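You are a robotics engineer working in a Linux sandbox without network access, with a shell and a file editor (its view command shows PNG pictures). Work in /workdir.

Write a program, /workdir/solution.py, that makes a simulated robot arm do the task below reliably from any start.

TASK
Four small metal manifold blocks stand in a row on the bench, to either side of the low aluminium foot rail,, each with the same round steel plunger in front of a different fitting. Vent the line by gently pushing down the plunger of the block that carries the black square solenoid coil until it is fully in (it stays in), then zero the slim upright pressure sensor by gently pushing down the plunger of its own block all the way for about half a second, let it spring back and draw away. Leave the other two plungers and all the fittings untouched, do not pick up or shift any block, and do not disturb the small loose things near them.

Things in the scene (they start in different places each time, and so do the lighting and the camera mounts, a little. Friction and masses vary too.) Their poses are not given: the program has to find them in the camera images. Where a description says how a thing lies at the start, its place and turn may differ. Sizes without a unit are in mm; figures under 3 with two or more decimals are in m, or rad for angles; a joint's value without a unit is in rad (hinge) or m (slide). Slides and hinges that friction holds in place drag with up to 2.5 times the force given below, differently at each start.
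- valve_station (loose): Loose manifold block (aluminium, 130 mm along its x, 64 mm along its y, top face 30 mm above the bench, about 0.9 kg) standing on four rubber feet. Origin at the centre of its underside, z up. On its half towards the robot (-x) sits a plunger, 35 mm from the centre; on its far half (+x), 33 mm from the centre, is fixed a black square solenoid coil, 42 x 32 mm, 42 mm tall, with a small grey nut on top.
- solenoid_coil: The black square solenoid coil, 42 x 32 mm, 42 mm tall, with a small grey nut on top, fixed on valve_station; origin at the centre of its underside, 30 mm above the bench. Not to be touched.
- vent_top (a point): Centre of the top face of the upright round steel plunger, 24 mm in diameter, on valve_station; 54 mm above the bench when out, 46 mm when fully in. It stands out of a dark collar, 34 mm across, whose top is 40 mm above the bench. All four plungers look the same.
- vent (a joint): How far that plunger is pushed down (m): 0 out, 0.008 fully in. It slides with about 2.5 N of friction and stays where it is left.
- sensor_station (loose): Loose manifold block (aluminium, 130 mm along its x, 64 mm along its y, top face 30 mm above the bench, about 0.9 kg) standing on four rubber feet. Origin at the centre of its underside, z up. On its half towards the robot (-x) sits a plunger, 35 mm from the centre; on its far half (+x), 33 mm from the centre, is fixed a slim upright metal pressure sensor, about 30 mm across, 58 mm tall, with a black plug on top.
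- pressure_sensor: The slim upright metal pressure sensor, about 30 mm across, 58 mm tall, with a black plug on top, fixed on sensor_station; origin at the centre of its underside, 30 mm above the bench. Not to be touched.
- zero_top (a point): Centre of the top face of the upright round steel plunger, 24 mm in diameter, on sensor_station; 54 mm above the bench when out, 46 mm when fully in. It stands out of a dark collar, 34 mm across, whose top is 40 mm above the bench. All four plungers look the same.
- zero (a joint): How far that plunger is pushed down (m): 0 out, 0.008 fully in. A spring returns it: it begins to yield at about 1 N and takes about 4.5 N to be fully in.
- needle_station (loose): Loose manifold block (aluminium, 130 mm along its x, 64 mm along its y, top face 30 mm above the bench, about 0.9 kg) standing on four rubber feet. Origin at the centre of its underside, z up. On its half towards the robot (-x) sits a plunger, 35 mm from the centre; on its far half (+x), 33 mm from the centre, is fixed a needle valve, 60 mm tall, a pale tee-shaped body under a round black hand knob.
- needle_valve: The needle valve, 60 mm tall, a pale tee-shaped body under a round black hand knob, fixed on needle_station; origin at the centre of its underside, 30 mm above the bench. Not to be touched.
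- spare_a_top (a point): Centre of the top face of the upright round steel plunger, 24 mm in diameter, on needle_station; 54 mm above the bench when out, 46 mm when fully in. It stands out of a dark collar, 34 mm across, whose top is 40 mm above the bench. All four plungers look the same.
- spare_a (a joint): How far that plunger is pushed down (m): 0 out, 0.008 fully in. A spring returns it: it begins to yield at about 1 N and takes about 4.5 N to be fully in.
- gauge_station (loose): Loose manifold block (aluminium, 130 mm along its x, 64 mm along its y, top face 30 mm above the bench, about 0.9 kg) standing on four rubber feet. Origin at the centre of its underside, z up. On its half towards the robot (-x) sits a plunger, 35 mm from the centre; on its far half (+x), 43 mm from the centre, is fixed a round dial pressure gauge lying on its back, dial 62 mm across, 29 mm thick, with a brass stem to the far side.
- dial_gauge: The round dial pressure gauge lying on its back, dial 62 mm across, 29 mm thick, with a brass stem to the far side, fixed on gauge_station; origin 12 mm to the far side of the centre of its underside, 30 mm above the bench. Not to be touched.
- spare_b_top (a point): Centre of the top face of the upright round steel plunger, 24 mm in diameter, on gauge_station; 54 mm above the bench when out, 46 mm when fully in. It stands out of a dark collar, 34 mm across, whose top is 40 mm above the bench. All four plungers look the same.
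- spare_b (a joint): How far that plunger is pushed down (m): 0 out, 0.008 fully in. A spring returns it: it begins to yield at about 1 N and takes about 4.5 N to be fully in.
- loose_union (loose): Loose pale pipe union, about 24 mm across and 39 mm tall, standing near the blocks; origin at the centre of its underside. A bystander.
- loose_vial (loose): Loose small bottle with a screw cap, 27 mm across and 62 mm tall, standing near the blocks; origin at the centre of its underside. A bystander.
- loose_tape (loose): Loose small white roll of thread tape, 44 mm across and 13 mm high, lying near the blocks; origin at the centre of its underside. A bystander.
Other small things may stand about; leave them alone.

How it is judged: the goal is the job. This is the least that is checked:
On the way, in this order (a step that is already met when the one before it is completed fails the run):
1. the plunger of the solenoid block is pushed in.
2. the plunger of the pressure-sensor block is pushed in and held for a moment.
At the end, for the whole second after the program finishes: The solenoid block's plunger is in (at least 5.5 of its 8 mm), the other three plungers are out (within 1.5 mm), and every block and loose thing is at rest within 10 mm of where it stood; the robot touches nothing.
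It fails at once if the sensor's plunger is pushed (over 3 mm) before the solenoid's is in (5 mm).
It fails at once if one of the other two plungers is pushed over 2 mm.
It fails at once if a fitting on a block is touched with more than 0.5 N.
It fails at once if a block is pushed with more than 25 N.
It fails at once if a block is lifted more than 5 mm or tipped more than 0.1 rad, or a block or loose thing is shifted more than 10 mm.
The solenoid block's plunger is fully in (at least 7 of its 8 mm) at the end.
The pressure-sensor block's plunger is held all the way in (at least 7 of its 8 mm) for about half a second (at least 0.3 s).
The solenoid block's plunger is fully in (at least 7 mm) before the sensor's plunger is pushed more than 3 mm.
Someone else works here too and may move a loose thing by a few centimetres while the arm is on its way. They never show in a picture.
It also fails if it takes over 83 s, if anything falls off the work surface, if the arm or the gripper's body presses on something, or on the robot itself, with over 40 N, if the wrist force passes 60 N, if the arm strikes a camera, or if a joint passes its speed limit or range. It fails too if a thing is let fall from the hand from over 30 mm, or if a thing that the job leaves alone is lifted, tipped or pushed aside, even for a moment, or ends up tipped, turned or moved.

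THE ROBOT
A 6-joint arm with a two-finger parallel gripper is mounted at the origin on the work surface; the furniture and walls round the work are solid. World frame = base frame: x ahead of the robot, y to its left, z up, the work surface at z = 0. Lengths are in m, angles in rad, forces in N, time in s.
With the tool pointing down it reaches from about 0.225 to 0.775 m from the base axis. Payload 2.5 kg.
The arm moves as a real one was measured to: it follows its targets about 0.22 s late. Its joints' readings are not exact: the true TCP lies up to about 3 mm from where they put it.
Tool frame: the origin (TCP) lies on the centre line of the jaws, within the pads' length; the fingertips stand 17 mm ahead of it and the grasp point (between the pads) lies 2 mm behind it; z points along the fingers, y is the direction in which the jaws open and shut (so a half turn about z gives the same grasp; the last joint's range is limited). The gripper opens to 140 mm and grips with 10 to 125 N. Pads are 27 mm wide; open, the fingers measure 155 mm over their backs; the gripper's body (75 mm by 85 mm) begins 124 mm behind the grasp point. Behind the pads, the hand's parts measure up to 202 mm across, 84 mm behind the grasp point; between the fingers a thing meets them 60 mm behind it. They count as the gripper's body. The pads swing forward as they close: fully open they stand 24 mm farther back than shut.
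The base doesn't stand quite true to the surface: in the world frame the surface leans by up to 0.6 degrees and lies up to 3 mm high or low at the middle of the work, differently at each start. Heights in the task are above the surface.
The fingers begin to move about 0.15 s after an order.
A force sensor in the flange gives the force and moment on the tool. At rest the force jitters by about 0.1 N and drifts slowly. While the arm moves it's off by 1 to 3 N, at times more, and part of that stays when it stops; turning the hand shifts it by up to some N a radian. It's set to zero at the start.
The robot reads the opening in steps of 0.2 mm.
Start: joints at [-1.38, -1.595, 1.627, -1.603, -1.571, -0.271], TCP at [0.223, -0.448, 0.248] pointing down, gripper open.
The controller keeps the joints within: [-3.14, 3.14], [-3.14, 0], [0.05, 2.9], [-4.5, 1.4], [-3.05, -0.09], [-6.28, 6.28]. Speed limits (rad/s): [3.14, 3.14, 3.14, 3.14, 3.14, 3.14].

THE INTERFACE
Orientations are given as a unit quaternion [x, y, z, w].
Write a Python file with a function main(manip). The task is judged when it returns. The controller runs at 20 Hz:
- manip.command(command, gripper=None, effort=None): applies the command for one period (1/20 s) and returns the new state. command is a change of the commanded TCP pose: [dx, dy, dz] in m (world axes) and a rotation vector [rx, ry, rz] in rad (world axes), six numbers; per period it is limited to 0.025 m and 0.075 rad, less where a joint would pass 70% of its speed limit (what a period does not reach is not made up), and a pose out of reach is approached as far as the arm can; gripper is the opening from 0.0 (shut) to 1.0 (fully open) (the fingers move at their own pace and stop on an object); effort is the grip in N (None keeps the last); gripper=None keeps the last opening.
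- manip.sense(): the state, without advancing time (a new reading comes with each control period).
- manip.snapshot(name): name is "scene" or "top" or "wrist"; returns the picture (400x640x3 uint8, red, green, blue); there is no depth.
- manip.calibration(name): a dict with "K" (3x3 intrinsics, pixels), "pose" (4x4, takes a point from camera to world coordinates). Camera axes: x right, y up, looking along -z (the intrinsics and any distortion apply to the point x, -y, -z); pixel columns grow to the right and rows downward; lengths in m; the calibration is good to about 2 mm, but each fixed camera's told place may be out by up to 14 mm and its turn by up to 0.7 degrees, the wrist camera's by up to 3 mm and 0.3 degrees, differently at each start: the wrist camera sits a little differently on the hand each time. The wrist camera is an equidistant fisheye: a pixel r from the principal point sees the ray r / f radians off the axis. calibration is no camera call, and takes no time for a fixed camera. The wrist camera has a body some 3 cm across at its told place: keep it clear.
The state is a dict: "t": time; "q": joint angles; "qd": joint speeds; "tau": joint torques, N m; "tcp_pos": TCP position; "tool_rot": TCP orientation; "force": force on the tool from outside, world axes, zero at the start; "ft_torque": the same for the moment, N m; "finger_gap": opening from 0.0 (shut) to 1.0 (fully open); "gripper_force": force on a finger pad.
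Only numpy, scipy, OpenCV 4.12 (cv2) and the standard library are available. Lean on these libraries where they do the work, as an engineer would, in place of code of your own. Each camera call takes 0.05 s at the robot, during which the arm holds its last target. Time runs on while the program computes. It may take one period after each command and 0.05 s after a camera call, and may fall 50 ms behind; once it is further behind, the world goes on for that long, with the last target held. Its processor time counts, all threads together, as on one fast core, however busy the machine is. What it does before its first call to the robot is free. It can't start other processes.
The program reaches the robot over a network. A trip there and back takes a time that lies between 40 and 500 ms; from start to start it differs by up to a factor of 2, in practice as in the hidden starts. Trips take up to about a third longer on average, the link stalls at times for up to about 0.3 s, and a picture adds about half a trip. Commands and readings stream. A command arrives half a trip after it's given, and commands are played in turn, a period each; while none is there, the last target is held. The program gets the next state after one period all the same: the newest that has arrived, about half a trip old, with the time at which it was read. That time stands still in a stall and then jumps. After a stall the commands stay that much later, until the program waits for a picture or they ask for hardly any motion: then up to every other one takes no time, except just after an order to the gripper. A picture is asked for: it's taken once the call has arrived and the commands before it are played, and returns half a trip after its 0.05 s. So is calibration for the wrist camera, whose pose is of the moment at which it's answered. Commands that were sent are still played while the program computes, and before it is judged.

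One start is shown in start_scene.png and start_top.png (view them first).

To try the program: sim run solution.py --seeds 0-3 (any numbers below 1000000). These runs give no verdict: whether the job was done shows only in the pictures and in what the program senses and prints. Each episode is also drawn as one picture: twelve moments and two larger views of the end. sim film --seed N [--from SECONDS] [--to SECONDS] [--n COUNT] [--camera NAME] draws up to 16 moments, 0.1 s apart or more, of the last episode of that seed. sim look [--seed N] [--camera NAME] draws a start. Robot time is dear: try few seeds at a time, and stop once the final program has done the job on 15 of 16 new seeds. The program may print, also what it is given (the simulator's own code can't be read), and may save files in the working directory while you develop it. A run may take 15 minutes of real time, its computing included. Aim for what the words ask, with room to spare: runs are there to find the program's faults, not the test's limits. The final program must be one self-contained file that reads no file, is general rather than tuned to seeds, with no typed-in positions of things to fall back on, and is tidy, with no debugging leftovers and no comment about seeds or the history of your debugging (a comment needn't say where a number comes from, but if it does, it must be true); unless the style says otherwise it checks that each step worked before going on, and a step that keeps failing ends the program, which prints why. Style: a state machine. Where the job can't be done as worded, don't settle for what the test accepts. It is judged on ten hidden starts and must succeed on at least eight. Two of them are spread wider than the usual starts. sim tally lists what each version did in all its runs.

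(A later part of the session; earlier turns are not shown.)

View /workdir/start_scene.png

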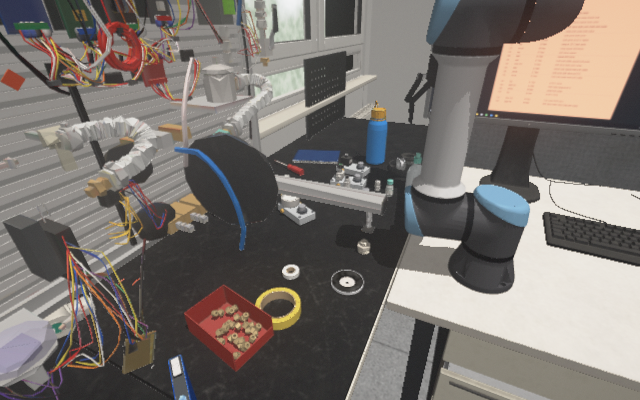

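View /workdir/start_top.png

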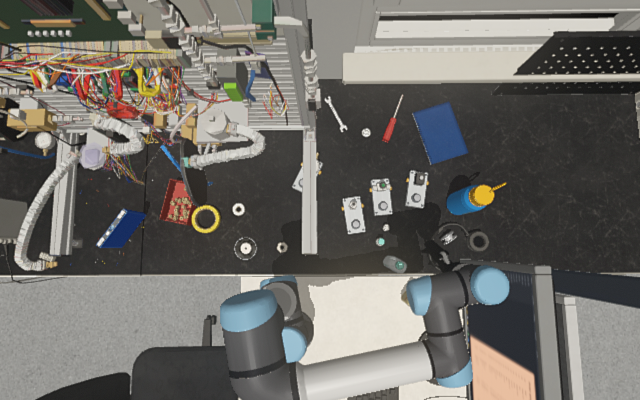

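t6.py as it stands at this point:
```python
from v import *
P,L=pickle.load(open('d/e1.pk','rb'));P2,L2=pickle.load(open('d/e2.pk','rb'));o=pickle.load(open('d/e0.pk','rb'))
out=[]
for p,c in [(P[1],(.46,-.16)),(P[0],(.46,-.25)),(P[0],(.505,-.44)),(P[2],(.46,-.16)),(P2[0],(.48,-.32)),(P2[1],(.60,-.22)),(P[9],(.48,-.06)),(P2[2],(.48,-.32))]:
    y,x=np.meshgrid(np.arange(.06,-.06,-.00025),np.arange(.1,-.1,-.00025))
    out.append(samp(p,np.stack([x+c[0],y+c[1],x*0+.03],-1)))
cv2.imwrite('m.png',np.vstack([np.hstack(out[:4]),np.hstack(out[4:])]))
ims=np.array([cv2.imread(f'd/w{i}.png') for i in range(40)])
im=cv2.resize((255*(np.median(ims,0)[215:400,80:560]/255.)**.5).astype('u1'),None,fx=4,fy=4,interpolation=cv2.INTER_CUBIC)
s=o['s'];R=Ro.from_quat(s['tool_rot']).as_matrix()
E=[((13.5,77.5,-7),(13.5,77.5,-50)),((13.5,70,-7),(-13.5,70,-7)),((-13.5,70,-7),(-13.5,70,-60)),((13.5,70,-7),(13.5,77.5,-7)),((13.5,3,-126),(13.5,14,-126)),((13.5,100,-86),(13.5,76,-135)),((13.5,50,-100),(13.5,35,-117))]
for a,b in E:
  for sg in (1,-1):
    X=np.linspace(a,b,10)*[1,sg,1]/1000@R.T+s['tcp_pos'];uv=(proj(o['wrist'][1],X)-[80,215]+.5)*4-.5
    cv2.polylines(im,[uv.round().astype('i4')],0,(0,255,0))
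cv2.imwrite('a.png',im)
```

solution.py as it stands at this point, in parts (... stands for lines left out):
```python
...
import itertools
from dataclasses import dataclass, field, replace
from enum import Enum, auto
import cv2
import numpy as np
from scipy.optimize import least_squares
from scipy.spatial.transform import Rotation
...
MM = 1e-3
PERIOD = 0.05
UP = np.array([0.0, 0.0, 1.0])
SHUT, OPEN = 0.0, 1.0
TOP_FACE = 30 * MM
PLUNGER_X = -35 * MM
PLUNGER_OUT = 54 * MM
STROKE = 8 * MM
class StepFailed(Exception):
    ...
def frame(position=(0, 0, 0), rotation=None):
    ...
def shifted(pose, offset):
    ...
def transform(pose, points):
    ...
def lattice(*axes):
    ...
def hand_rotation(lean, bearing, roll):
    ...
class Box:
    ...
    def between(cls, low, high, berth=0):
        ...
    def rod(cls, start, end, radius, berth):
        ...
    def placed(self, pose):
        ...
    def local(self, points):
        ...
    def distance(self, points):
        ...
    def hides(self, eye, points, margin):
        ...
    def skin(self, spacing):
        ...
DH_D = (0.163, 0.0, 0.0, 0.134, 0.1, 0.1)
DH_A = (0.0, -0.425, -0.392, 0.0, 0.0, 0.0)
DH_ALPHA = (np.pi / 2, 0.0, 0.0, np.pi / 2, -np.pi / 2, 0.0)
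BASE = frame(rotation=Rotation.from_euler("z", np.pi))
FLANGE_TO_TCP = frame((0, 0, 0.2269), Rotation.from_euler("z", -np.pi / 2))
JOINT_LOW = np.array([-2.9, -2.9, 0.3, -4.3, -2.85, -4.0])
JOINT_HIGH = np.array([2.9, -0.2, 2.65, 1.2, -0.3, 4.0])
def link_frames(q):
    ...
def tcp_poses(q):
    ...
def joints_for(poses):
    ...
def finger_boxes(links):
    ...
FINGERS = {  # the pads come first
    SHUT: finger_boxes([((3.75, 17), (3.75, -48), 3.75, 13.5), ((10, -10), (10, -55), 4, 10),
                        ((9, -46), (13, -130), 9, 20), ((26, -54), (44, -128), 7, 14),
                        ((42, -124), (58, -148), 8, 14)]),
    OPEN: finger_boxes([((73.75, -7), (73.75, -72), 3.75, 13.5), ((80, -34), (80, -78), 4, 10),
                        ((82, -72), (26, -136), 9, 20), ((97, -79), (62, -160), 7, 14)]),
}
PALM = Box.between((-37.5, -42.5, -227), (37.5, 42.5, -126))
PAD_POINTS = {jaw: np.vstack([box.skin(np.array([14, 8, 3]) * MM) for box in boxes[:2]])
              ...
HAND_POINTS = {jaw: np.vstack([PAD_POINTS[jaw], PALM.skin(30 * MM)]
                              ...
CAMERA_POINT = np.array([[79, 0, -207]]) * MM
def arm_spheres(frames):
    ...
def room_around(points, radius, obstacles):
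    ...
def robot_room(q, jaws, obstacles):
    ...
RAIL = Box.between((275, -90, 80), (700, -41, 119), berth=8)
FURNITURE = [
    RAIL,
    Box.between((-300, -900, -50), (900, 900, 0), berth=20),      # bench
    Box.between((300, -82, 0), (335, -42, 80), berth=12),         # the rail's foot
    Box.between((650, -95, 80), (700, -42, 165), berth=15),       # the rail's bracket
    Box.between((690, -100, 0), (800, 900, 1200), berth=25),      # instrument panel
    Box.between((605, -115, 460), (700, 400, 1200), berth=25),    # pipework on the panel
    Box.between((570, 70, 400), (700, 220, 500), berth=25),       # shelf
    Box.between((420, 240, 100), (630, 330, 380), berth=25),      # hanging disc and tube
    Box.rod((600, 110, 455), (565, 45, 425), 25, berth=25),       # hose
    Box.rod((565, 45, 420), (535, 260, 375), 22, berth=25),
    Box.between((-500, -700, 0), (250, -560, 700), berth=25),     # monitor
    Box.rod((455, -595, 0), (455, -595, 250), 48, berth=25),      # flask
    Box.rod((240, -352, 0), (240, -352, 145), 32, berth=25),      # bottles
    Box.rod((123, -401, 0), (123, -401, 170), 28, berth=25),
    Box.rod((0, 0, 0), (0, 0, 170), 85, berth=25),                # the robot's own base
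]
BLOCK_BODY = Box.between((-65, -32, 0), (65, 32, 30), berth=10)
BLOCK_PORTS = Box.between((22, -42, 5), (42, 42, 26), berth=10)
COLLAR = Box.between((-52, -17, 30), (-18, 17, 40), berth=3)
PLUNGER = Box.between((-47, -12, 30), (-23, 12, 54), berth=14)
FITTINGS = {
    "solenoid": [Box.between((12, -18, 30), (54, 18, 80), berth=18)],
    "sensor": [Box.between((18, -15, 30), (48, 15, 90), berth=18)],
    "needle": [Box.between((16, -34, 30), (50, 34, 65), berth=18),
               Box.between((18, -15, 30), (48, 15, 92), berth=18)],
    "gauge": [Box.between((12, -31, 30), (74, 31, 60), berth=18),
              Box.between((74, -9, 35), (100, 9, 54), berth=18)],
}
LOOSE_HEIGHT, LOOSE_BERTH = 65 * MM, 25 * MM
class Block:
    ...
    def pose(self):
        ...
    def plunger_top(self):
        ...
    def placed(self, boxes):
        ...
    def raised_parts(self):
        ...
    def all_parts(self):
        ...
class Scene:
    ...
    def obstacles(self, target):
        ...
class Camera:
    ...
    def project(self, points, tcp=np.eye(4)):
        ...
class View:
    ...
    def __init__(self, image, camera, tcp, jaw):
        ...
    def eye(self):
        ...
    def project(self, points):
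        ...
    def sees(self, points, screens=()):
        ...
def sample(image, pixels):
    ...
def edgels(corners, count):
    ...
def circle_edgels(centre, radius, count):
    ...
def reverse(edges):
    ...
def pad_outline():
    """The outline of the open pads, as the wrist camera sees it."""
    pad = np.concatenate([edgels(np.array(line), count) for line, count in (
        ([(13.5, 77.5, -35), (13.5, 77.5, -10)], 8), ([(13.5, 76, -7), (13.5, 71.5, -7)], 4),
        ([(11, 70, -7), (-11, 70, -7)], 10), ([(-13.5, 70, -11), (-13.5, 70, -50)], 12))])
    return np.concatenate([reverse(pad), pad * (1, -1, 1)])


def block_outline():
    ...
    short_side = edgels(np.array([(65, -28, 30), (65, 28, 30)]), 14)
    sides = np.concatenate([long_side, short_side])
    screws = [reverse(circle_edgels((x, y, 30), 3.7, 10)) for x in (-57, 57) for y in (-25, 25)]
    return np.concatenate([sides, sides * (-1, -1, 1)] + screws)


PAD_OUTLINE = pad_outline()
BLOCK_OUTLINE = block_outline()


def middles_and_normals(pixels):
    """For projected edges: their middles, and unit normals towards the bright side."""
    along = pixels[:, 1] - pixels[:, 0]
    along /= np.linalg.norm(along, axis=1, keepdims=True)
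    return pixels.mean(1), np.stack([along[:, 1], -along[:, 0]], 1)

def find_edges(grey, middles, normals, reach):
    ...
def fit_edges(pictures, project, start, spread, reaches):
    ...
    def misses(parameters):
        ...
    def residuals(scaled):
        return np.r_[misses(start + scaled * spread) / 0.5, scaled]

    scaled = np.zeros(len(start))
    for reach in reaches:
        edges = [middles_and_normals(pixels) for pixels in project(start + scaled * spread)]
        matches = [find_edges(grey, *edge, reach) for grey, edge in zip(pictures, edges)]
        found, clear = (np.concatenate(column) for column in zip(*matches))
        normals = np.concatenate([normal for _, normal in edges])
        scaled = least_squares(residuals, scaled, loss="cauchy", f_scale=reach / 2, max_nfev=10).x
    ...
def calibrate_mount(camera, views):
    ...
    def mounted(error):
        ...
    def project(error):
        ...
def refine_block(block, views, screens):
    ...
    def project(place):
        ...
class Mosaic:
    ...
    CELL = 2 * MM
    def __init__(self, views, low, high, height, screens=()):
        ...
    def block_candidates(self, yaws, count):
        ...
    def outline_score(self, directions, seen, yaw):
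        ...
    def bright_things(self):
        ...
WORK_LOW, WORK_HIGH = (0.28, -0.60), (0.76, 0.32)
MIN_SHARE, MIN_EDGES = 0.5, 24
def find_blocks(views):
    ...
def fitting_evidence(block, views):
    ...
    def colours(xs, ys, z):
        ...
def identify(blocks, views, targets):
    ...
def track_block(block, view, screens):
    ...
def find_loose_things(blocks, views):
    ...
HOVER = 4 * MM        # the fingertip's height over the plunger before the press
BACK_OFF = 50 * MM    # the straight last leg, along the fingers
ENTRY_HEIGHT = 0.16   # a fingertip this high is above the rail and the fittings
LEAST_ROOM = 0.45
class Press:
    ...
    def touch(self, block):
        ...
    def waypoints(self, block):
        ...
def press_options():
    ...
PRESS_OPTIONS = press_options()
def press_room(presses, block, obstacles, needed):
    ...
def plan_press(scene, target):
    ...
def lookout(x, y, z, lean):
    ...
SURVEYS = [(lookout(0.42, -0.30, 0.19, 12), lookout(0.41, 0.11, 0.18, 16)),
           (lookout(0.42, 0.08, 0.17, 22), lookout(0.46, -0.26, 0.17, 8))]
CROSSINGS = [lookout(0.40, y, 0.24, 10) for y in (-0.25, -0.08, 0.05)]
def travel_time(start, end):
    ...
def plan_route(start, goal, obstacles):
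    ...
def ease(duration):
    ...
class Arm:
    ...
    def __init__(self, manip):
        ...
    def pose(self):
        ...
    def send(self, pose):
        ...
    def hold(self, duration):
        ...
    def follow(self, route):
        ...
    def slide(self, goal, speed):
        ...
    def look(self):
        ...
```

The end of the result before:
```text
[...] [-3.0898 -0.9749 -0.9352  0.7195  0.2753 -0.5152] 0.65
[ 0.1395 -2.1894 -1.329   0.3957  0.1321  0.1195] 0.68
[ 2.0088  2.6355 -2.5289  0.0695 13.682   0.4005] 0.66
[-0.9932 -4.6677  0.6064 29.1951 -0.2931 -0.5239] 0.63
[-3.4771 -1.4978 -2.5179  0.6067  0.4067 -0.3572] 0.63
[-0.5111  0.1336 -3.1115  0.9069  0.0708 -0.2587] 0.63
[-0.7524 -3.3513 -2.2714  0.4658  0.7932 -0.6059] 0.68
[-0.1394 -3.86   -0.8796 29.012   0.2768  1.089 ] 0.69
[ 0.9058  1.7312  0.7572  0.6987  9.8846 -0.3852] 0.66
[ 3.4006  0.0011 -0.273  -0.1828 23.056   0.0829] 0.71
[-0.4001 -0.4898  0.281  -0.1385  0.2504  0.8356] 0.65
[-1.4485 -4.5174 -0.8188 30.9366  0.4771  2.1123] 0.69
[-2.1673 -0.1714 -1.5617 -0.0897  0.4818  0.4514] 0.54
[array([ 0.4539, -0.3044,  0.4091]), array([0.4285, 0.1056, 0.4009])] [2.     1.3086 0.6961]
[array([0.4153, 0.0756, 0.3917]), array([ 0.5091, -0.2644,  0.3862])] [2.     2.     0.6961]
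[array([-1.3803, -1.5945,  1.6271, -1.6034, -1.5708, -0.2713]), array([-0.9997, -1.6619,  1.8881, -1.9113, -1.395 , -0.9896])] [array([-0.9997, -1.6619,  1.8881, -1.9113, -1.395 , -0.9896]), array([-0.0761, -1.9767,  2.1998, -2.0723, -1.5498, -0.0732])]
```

```bash
cd /workdir; python3 - <<'E'
s=open('solution.py').read()
s=s.replace("""        return np.r_[misses(start + scaled * spread) / 0.5, scaled]
""","""        miss, knee = misses(start + scaled * spread), reach / 4
        robust = np.sign(miss) * knee * np.sqrt(np.log1p((miss / knee) ** 2))
        return np.r_[robust / EDGE_NOISE, scaled]
""").replace('loss="cauchy", f_scale=reach / 2, max_nfev=10','max_nfev=10').replace("BLOCK_OUTLINE = block_outline()\n","BLOCK_OUTLINE = block_outline()\nEDGE_NOISE = 1.0  # pixels\n")
open('solution.py','w').write(s)
E
cat > t8.py <<'E'
from solution import *
import pickle,time
np.set_printoptions(precision=2,suppress=True,linewidth=170)
o=pickle.load(open('d/e0.pk','rb'))
ps=lambda s:frame(s['tcp_pos'],Rotation.from_quat(s['tool_rot']))
m0=np.linalg.inv(ps(o['s']))@o['wrist'][1]['pose'];K=o['wrist'][1]['K']
M=[];E=[];out=[]
for i in range(40):
    c=Camera(K,m0.copy());v=View(cv2.imread(f'd/w{i}.png')[...,::-1],c,ps(o['s']),OPEN)
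    try: calibrate_mount(c,[v])
    except StepFailed as e: print(e)
    d=np.linalg.inv(m0)@c.mount;E.append(np.r_[d[:3,3],Rotation.from_matrix(d[:3,:3]).as_rotvec()]*1e3)
    m,n=middles_and_normals(c.project(PAD_OUTLINE));f,cl=find_edges(v.grey,m,n,3);r=np.vecdot(f-m,n);r[~cl]=np.nan;M.append(r)
    if i in(0,5,14,23):
        im=cv2.resize((255*(v.colour[215:310,160:480,::-1]/255)**.5).astype('u1'),None,fx=6,fy=6,interpolation=cv2.INTER_CUBIC)
        for a,b in zip(m,f): cv2.circle(im,((a-[160,215]+.5)*6).astype(int),2,(0,255,0),-1);cv2.circle(im,((b-[160,215]+.5)*6).astype(int),2,(0,0,255),-1)
        out.append(im)
print(np.nanmedian(M,0).reshape(2,-1));print(np.nanstd(M,0).reshape(2,-1));print(np.mean(E,0),np.std(E,0),np.abs(E).max(0))
cv2.imwrite('m.png',np.vstack(out))
E
python3 t8.py
```

View /workdir/m.png

```text
[[-1.52 -1.52 -1.48 -1.49 -1.49 -1.94 -1.76 -1.47 -0.38 -0.38 -0.4  -0.41  0.02  0.01 -0.02 -0.03 -0.03 -0.09 -0.11 -0.15 -0.05 -0.02 -0.4  -0.43 -0.39 -0.37 -0.39
  -0.31 -0.48 -0.38 -0.36 -0.35 -0.36 -0.38]
 [-1.42 -1.39 -1.27 -1.23 -1.13 -1.38 -1.27 -1.29 -0.36 -0.34 -0.36 -0.4   0.02  0.02  0.03  0.06  0.02  0.08  0.01 -0.   -0.04 -0.01 -0.48 -0.52 -0.44 -0.37 -0.46
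  -0.43 -0.48 -0.54 -0.37 -0.37 -0.48 -0.39]]
[[0.69 0.69 0.65 0.66 0.67 0.69 0.68 0.67 0.74 0.77 0.78 0.75 0.21 0.17 0.2  0.2  0.19 0.17 0.21 0.2  0.18 0.23 0.58 0.56 0.6  0.58 0.59 0.61 0.61 0.64 0.61 0.63 0.64
  0.64]
 [0.63 1.   0.88 0.83 0.88 0.8  0.81 0.5  0.52 0.46 0.45 0.53 0.53 0.32 0.43 0.2  0.23 0.3  0.25 0.25 0.25 0.29 0.45 0.43 0.46 0.54 0.53 0.48 0.42 0.43 0.57 0.5  0.52
  0.45]]
[-0.89  0.41 -1.7   0.28  0.26  0.06] [1.13 1.34 1.1  0.28 0.28 0.34] [3.45 3.15 3.71 0.7  0.67 0.83]
```

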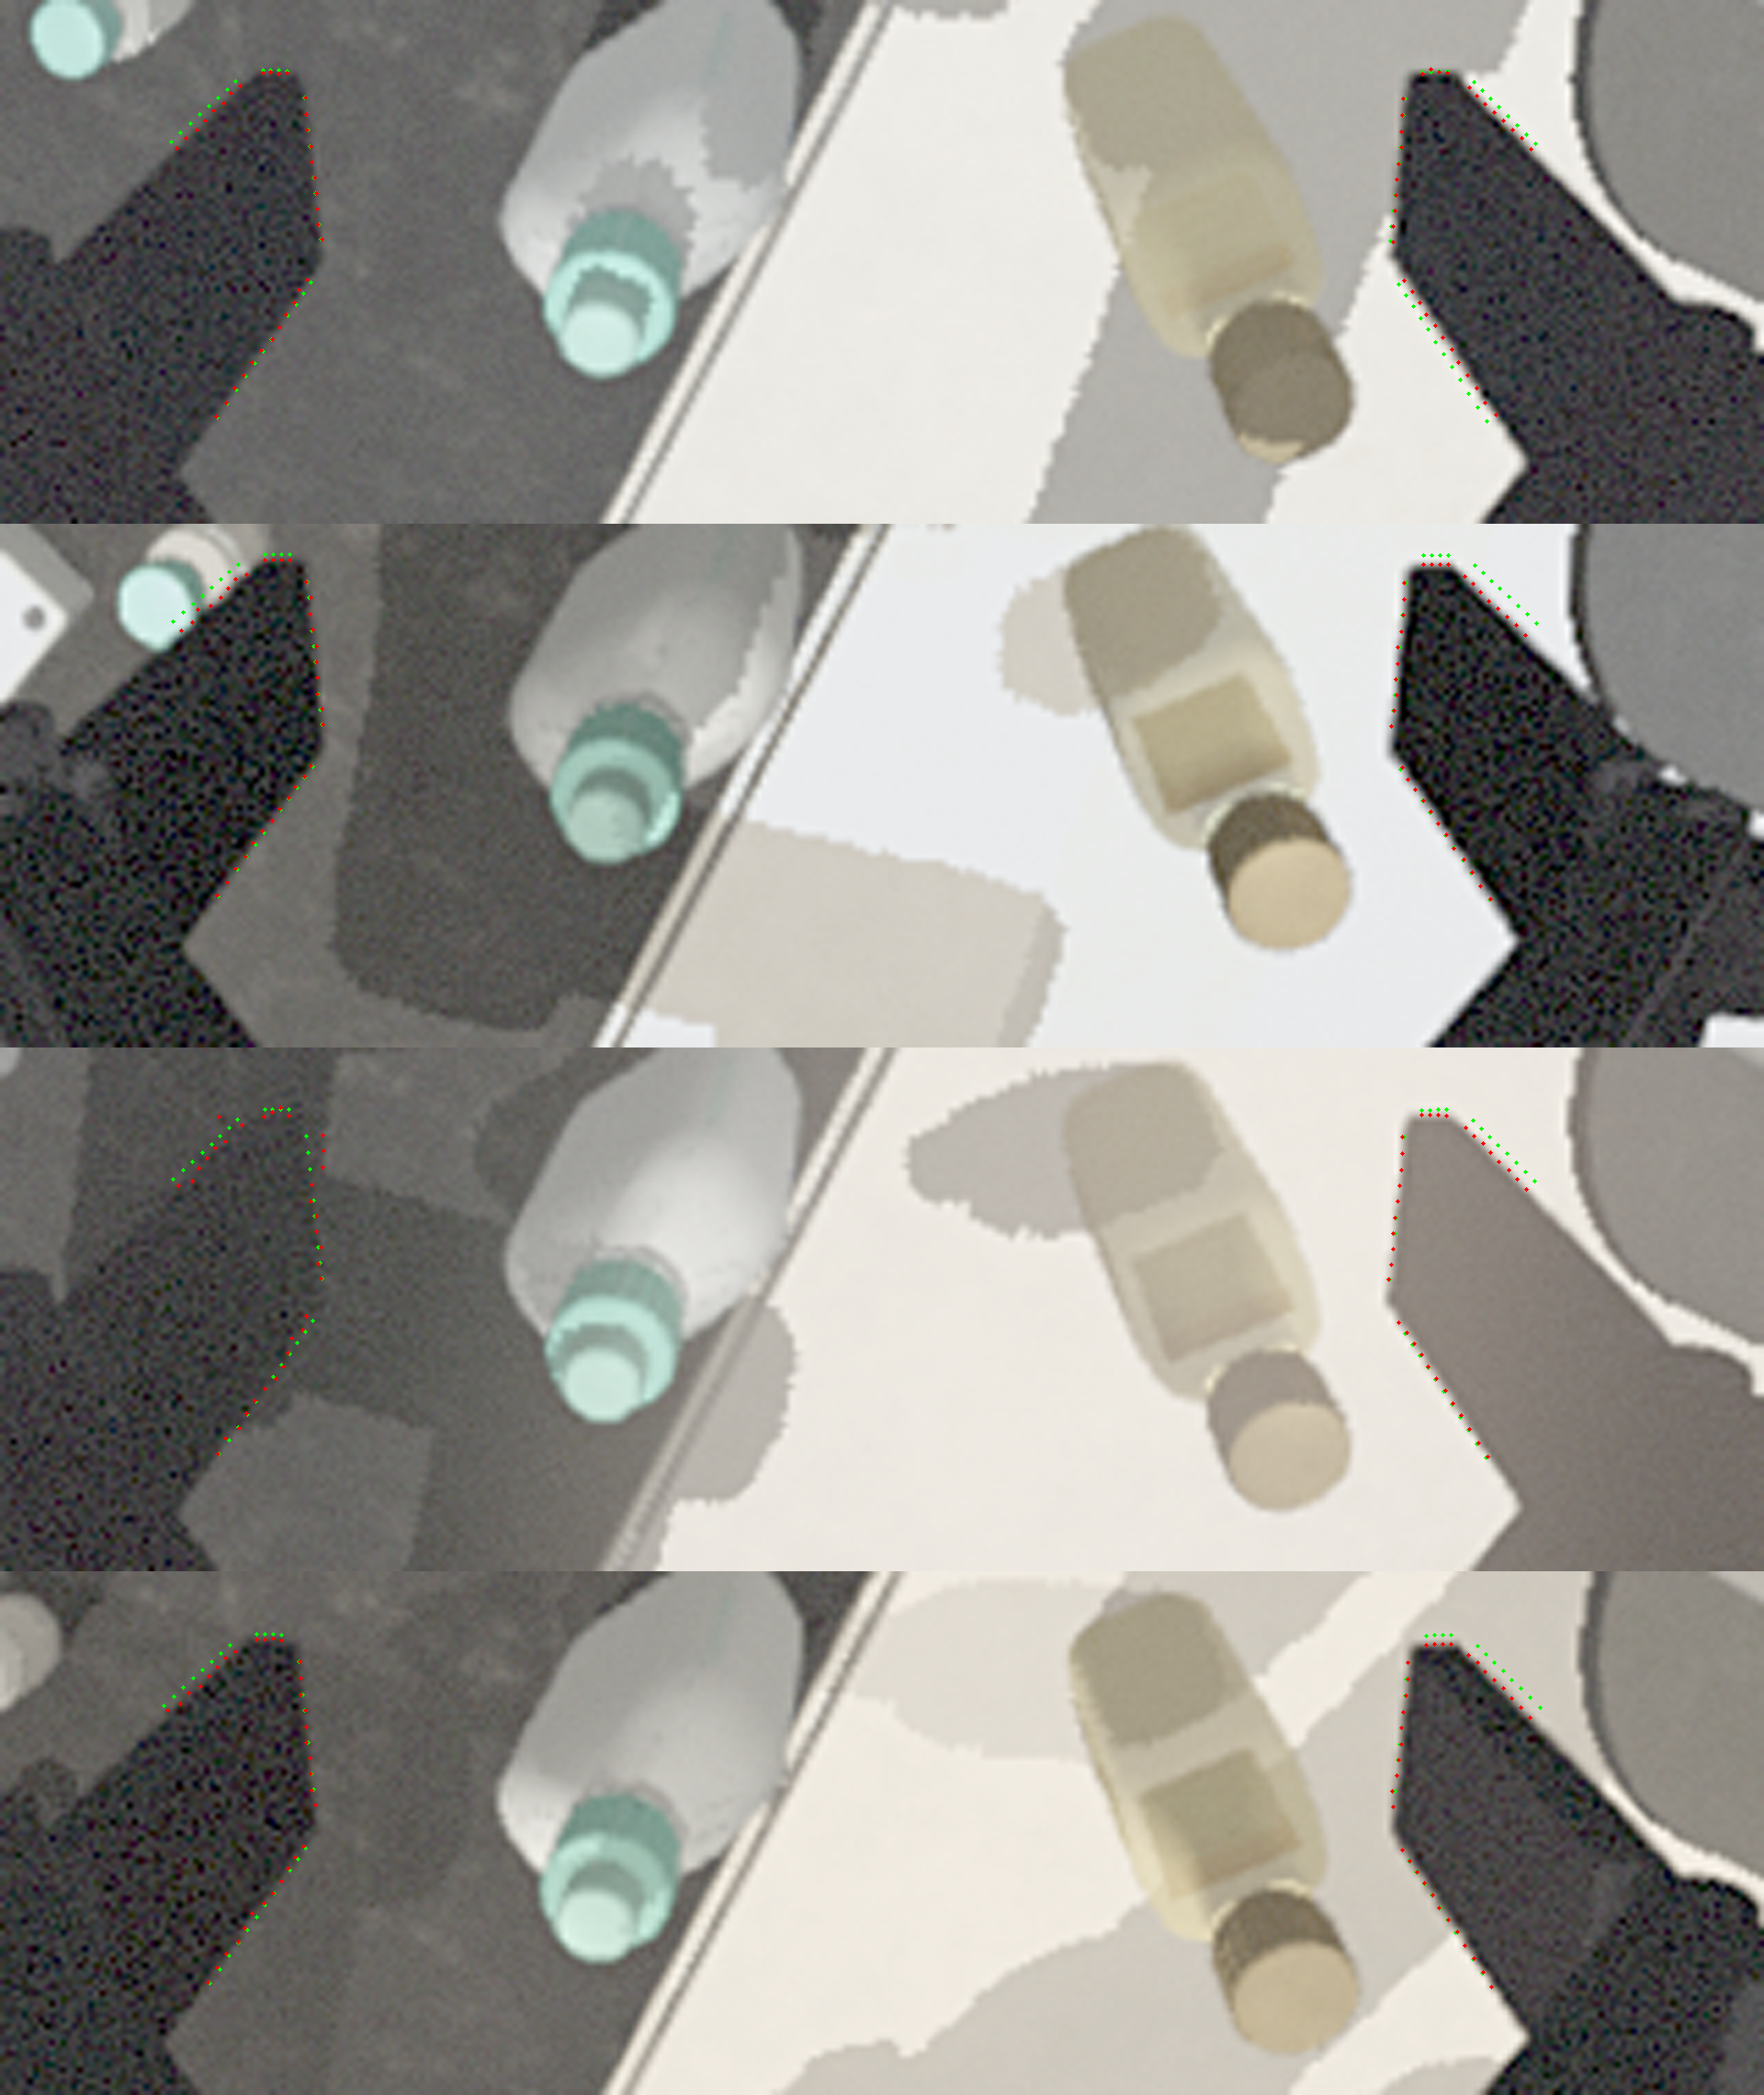

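```bash
cd /workdir; python3 - <<'E'
s=open('solution.py').read()
s=s.replace("""([(13.5, 77.5, -35), (13.5, 77.5, -10)], 8), ([(13.5, 76, -7), (13.5, 71.5, -7)], 4),
        ([(11, 70, -7), (-11, 70, -7)], 10), ([(-13.5, 70, -11), (-13.5, 70, -50)], 12))])""","""([(13, 76.8, -35), (13, 76.8, -10)], 8), ([(13, 75.5, -7), (13, 72, -7)], 4),
        ([(11, 70.4, -7), (-11, 70.4, -7)], 10), ([(-13, 70.4, -11), (-13, 70.4, -50)], 12))])""")
s=s.replace("#PRESS\n",'''
def push(arm, block, press):
    touch = press.touch(block)
    arm.hold(0.3)
    f0 = arm.state["force"]
    while arm.state["force"][2] - f0[2] < 9 and arm.target[2, 3] > touch[2, 3] - 13 * MM:
        arm.send(shifted(arm.target, -UP * 1.3 * MM * PERIOD))
    arm.hold(1.2)
    for _ in range(40):
        arm.send(shifted(arm.target, UP * 2 * MM * PERIOD))


# ---------------------------------------------------------------------------- the job

class State(Enum):
    SURVEY = auto()
    PLAN = auto()
    TRAVEL = auto()
    APPROACH = auto()
    PRESS = auto()
    WITHDRAW = auto()
    VERIFY = auto()
    DONE = auto()
    FAILED = auto()


class Job:
    """The state machine: each handler does one step, checks it, and names the next state."""
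    MAX_SETBACKS = 3

    def __init__(self, manip):
        self.arm = Arm(manip)
        self.pending = ["solenoid", "sensor"]
        self.views = []
        self.scene = self.press = self.way_in = None
        self.setbacks = 0

    def run(self):
        handlers = {State.SURVEY: self.survey, State.PLAN: self.plan, State.TRAVEL: self.travel,
                    State.APPROACH: self.approach, State.PRESS: self.push,
                    State.WITHDRAW: self.withdraw, State.VERIFY: self.verify}
        state = State.SURVEY
        while state in handlers:
            try:
                state = handlers[state]()
                self.report(state.name)
            except StepFailed as reason:
                self.report(f"giving up in {state.name}: {reason}")
                state = State.FAILED

    def report(self, text):
        print(f"{self.arm.state['t']:5.1f} s  {text}")

    @property
    def block(self):
        return self.scene.blocks[self.pending[0]]

    def obstacles(self):
        return self.scene.obstacles(self.pending[0]) if self.scene else FURNITURE

    def go_to(self, pose):
        self.arm.follow(plan_route(self.arm.target, pose, self.obstacles()))

    def survey(self):
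        self.views.append(self.arm.look())
        for pose in SURVEYS[0]:
            self.go_to(pose)
            self.views.append(self.arm.look())
        calibrate_mount(self.arm.camera, self.views)
        views = self.views[1:]
        blocks = identify(find_blocks(views), views, self.pending)
        self.scene = Scene(blocks, find_loose_things(blocks, views))
        print({k: b.place.round(4) for k, b in blocks.items()})
        return State.PLAN

    def plan(self):
        self.press = plan_press(self.scene, self.pending[0])
        print(self.press)
        return State.TRAVEL

    def relocate(self):
        view = self.arm.look()
        fit = track_block(self.block, view, [])
        print(fit)
        self.scene.blocks[self.pending[0]] = fit

    def travel(self):
        self.arm.jaw = self.press.jaw
        self.go_to(self.press.waypoints(self.block)[0])
        self.relocate()
        return State.APPROACH

    def approach(self):
        self.way_in = self.press.waypoints(self.block)
        self.arm.slide(self.way_in[1], 0.1)
        self.arm.slide(self.way_in[2], 0.05)
        self.relocate()
        return State.PRESS

    def push(self):
        self.way_in = self.press.waypoints(self.block)
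        self.arm.slide(self.way_in[2], 0.02)
        print("touch", self.press.touch(self.block)[2, 3])
        push(self.arm, self.block, self.press)
        return State.WITHDRAW

    def withdraw(self):
        self.arm.slide(self.way_in[2], 0.02)
        self.arm.slide(self.way_in[1], 0.07)
        self.arm.look()
        self.arm.slide(self.way_in[0], 0.12)
        return State.VERIFY

    def verify(self):
        self.pending.pop(0)
        return State.PLAN if self.pending else State.DONE


def main(manip):
    Job(manip).run()
''')
open('solution.py','w').write(s)
E
python3 t8.py | tail -8
cat > hook.py <<'E'

import pickle, time
_main = main
class Spy:
    def __init__(s, m): s.m=m; s.log=[]; s.pics=[]; s.p=m.sense()['tcp_pos'].copy(); s.cal=None
    def command(s, c, gripper=None, effort=None):
        st=s.m.command(c, gripper, effort); s.p=s.p+c[:3]; s.log.append((st,s.p)); return st
    def sense(s): return s.m.sense()
    def calibration(s,n):
        s.cal=s.m.calibration(n); return s.cal
    def snapshot(s,n):
        im=s.m.snapshot(n); s.pics.append((n,im,s.cal,s.m.sense())); return im
def main(m):
    import os
    s=Spy(m)
    try: _main(s)
    finally:
        k=len([f for f in os.listdir('d') if f.startswith('r')]); f='d/r%03d.pk'%k
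        pickle.dump((s.pics,s.log),open(f,'wb')); print('saved',f)
E
cat solution.py hook.py > dev.py; sim run dev.py --seeds 5
```

```text
  -0.13 -0.11 -0.12 -0.09 -0.06 -0.11 -0.08]
 [ 0.23  0.13  0.32  0.17  0.19  0.18  0.18  0.24  0.04  0.08  0.09  0.06 -0.05 -0.01  0.01  0.11  0.02  0.05  0.   -0.01 -0.05 -0.05  0.05  0.07  0.06  0.05  0.09
   0.05  0.   -0.02  0.06  0.12  0.13  0.13]]
[[0.21 0.16 0.16 0.18 0.17 0.18 0.16 0.15 0.2  0.21 0.21 0.2  0.23 0.23 0.19 0.18 0.2  0.19 0.17 0.23 0.21 0.22 0.18 0.18 0.16 0.15 0.16 0.16 0.16 0.18 0.16 0.16 0.15
  0.18]
 [0.3  0.34 0.27 0.27 0.24 0.35 0.25 0.29 0.31 0.29 0.37 0.44 0.3  0.54 0.46 0.22 0.23 0.24 0.21 0.22 0.23 0.21 0.19 0.19 0.26 0.25 0.27 0.18 0.24 0.23 0.23 0.39 0.21
  0.18]]
[-0.91  0.48 -0.56  0.13  0.17  0.28] [1.12 1.32 1.17 0.26 0.37 0.83] [3.15 2.63 2.62 0.57 1.04 1.68]
seed 5: ran (57.75 s, 2.46 s of it while the program computed)
  peaks (forces smoothed over 0.04 s; joint_speed as a share of its limit): {'wrist_N': 26.22, 'joint_speed': 0.25}
  printed:
    {'needle': array([ 0.5112, -0.4662, -0.0034, -0.0115]), 'solenoid': array([ 0.4834, -0.0526, -0.002 , -0.43  ]), 'gauge': array([ 0.4669, -0.2672, -0.0025, -0.3167]), 'sensor': array([ 0.4455, -0.1597, -0.002 , -0.1828])}
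      8.1 s  PLAN
    Press(jaw=1.0, grip=array([[ 8.66025404e-01,  2.86788218e-01,  4.09576022e-01,
             2.30931191e-02],
           [ 5.00000000e-01, -4.96731765e-01, -7.09406480e-01,
            -3.99984555e-02],
           [ 1.66533454e-16,  8.19152044e-01, -5.73576436e-01,
             5.94692484e-02],
           [ 0.00000000e+00,  0.00000000e+00,  0.00000000e+00,
             1.00000000e+00]]), cost=np.float64(0.4016987298107781))
      8.1 s  TRAVEL
    Block(place=array([ 0.48299596, -0.05324276, -0.00132136, -0.43036943]), kind='solenoid')
     13.3 s  APPROACH
    Block(place=array([ 0.48388414, -0.05299224, -0.00146599, -0.42761785]), kind='solenoid')
     16.8 s  PRESS
    touch 0.11200325828005436
     30.0 s  WITHDRAW
     33.8 s  VERIFY
     33.8 s  PLAN
    Press(jaw=0.0, grip=array([[ 1.00000000e+00, -1.22464680e-16,  1.22464680e-16,
            -2.16840434e-18],
           [-1.22464680e-16, -1.00000000e+00, -1.49975978e-32,
            -3.97540797e-18],
           [ 1.22464680e-16,  0.00000000e+00, -1.00000000e+00,
             1.70000000e-02],
           [ 0.00000000e+00,  0.00000000e+00,  0.00000000e+00,
             1.00000000e+00]]), cost=np.float64(0.0))
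     33.8 s  TRAVEL
    Block(place=array([ 0.44597787, -0.15966503, -0.00138716, -0.18647419]), kind='sensor')
     37.1 s  APPROACH
    Block(place=array([ 0.44640096, -0.16013489, -0.00269825, -0.18632612]), kind='sensor')
     40.4 s  PRESS
    touch 0.0683017487245545
     52.4 s  WITHDRAW
     55.9 s  VERIFY
     55.9 s  DONE
    saved d/r000.pk
seed 5 drawn, picture: /workdir/pics/film_4_5.png
1 run
```

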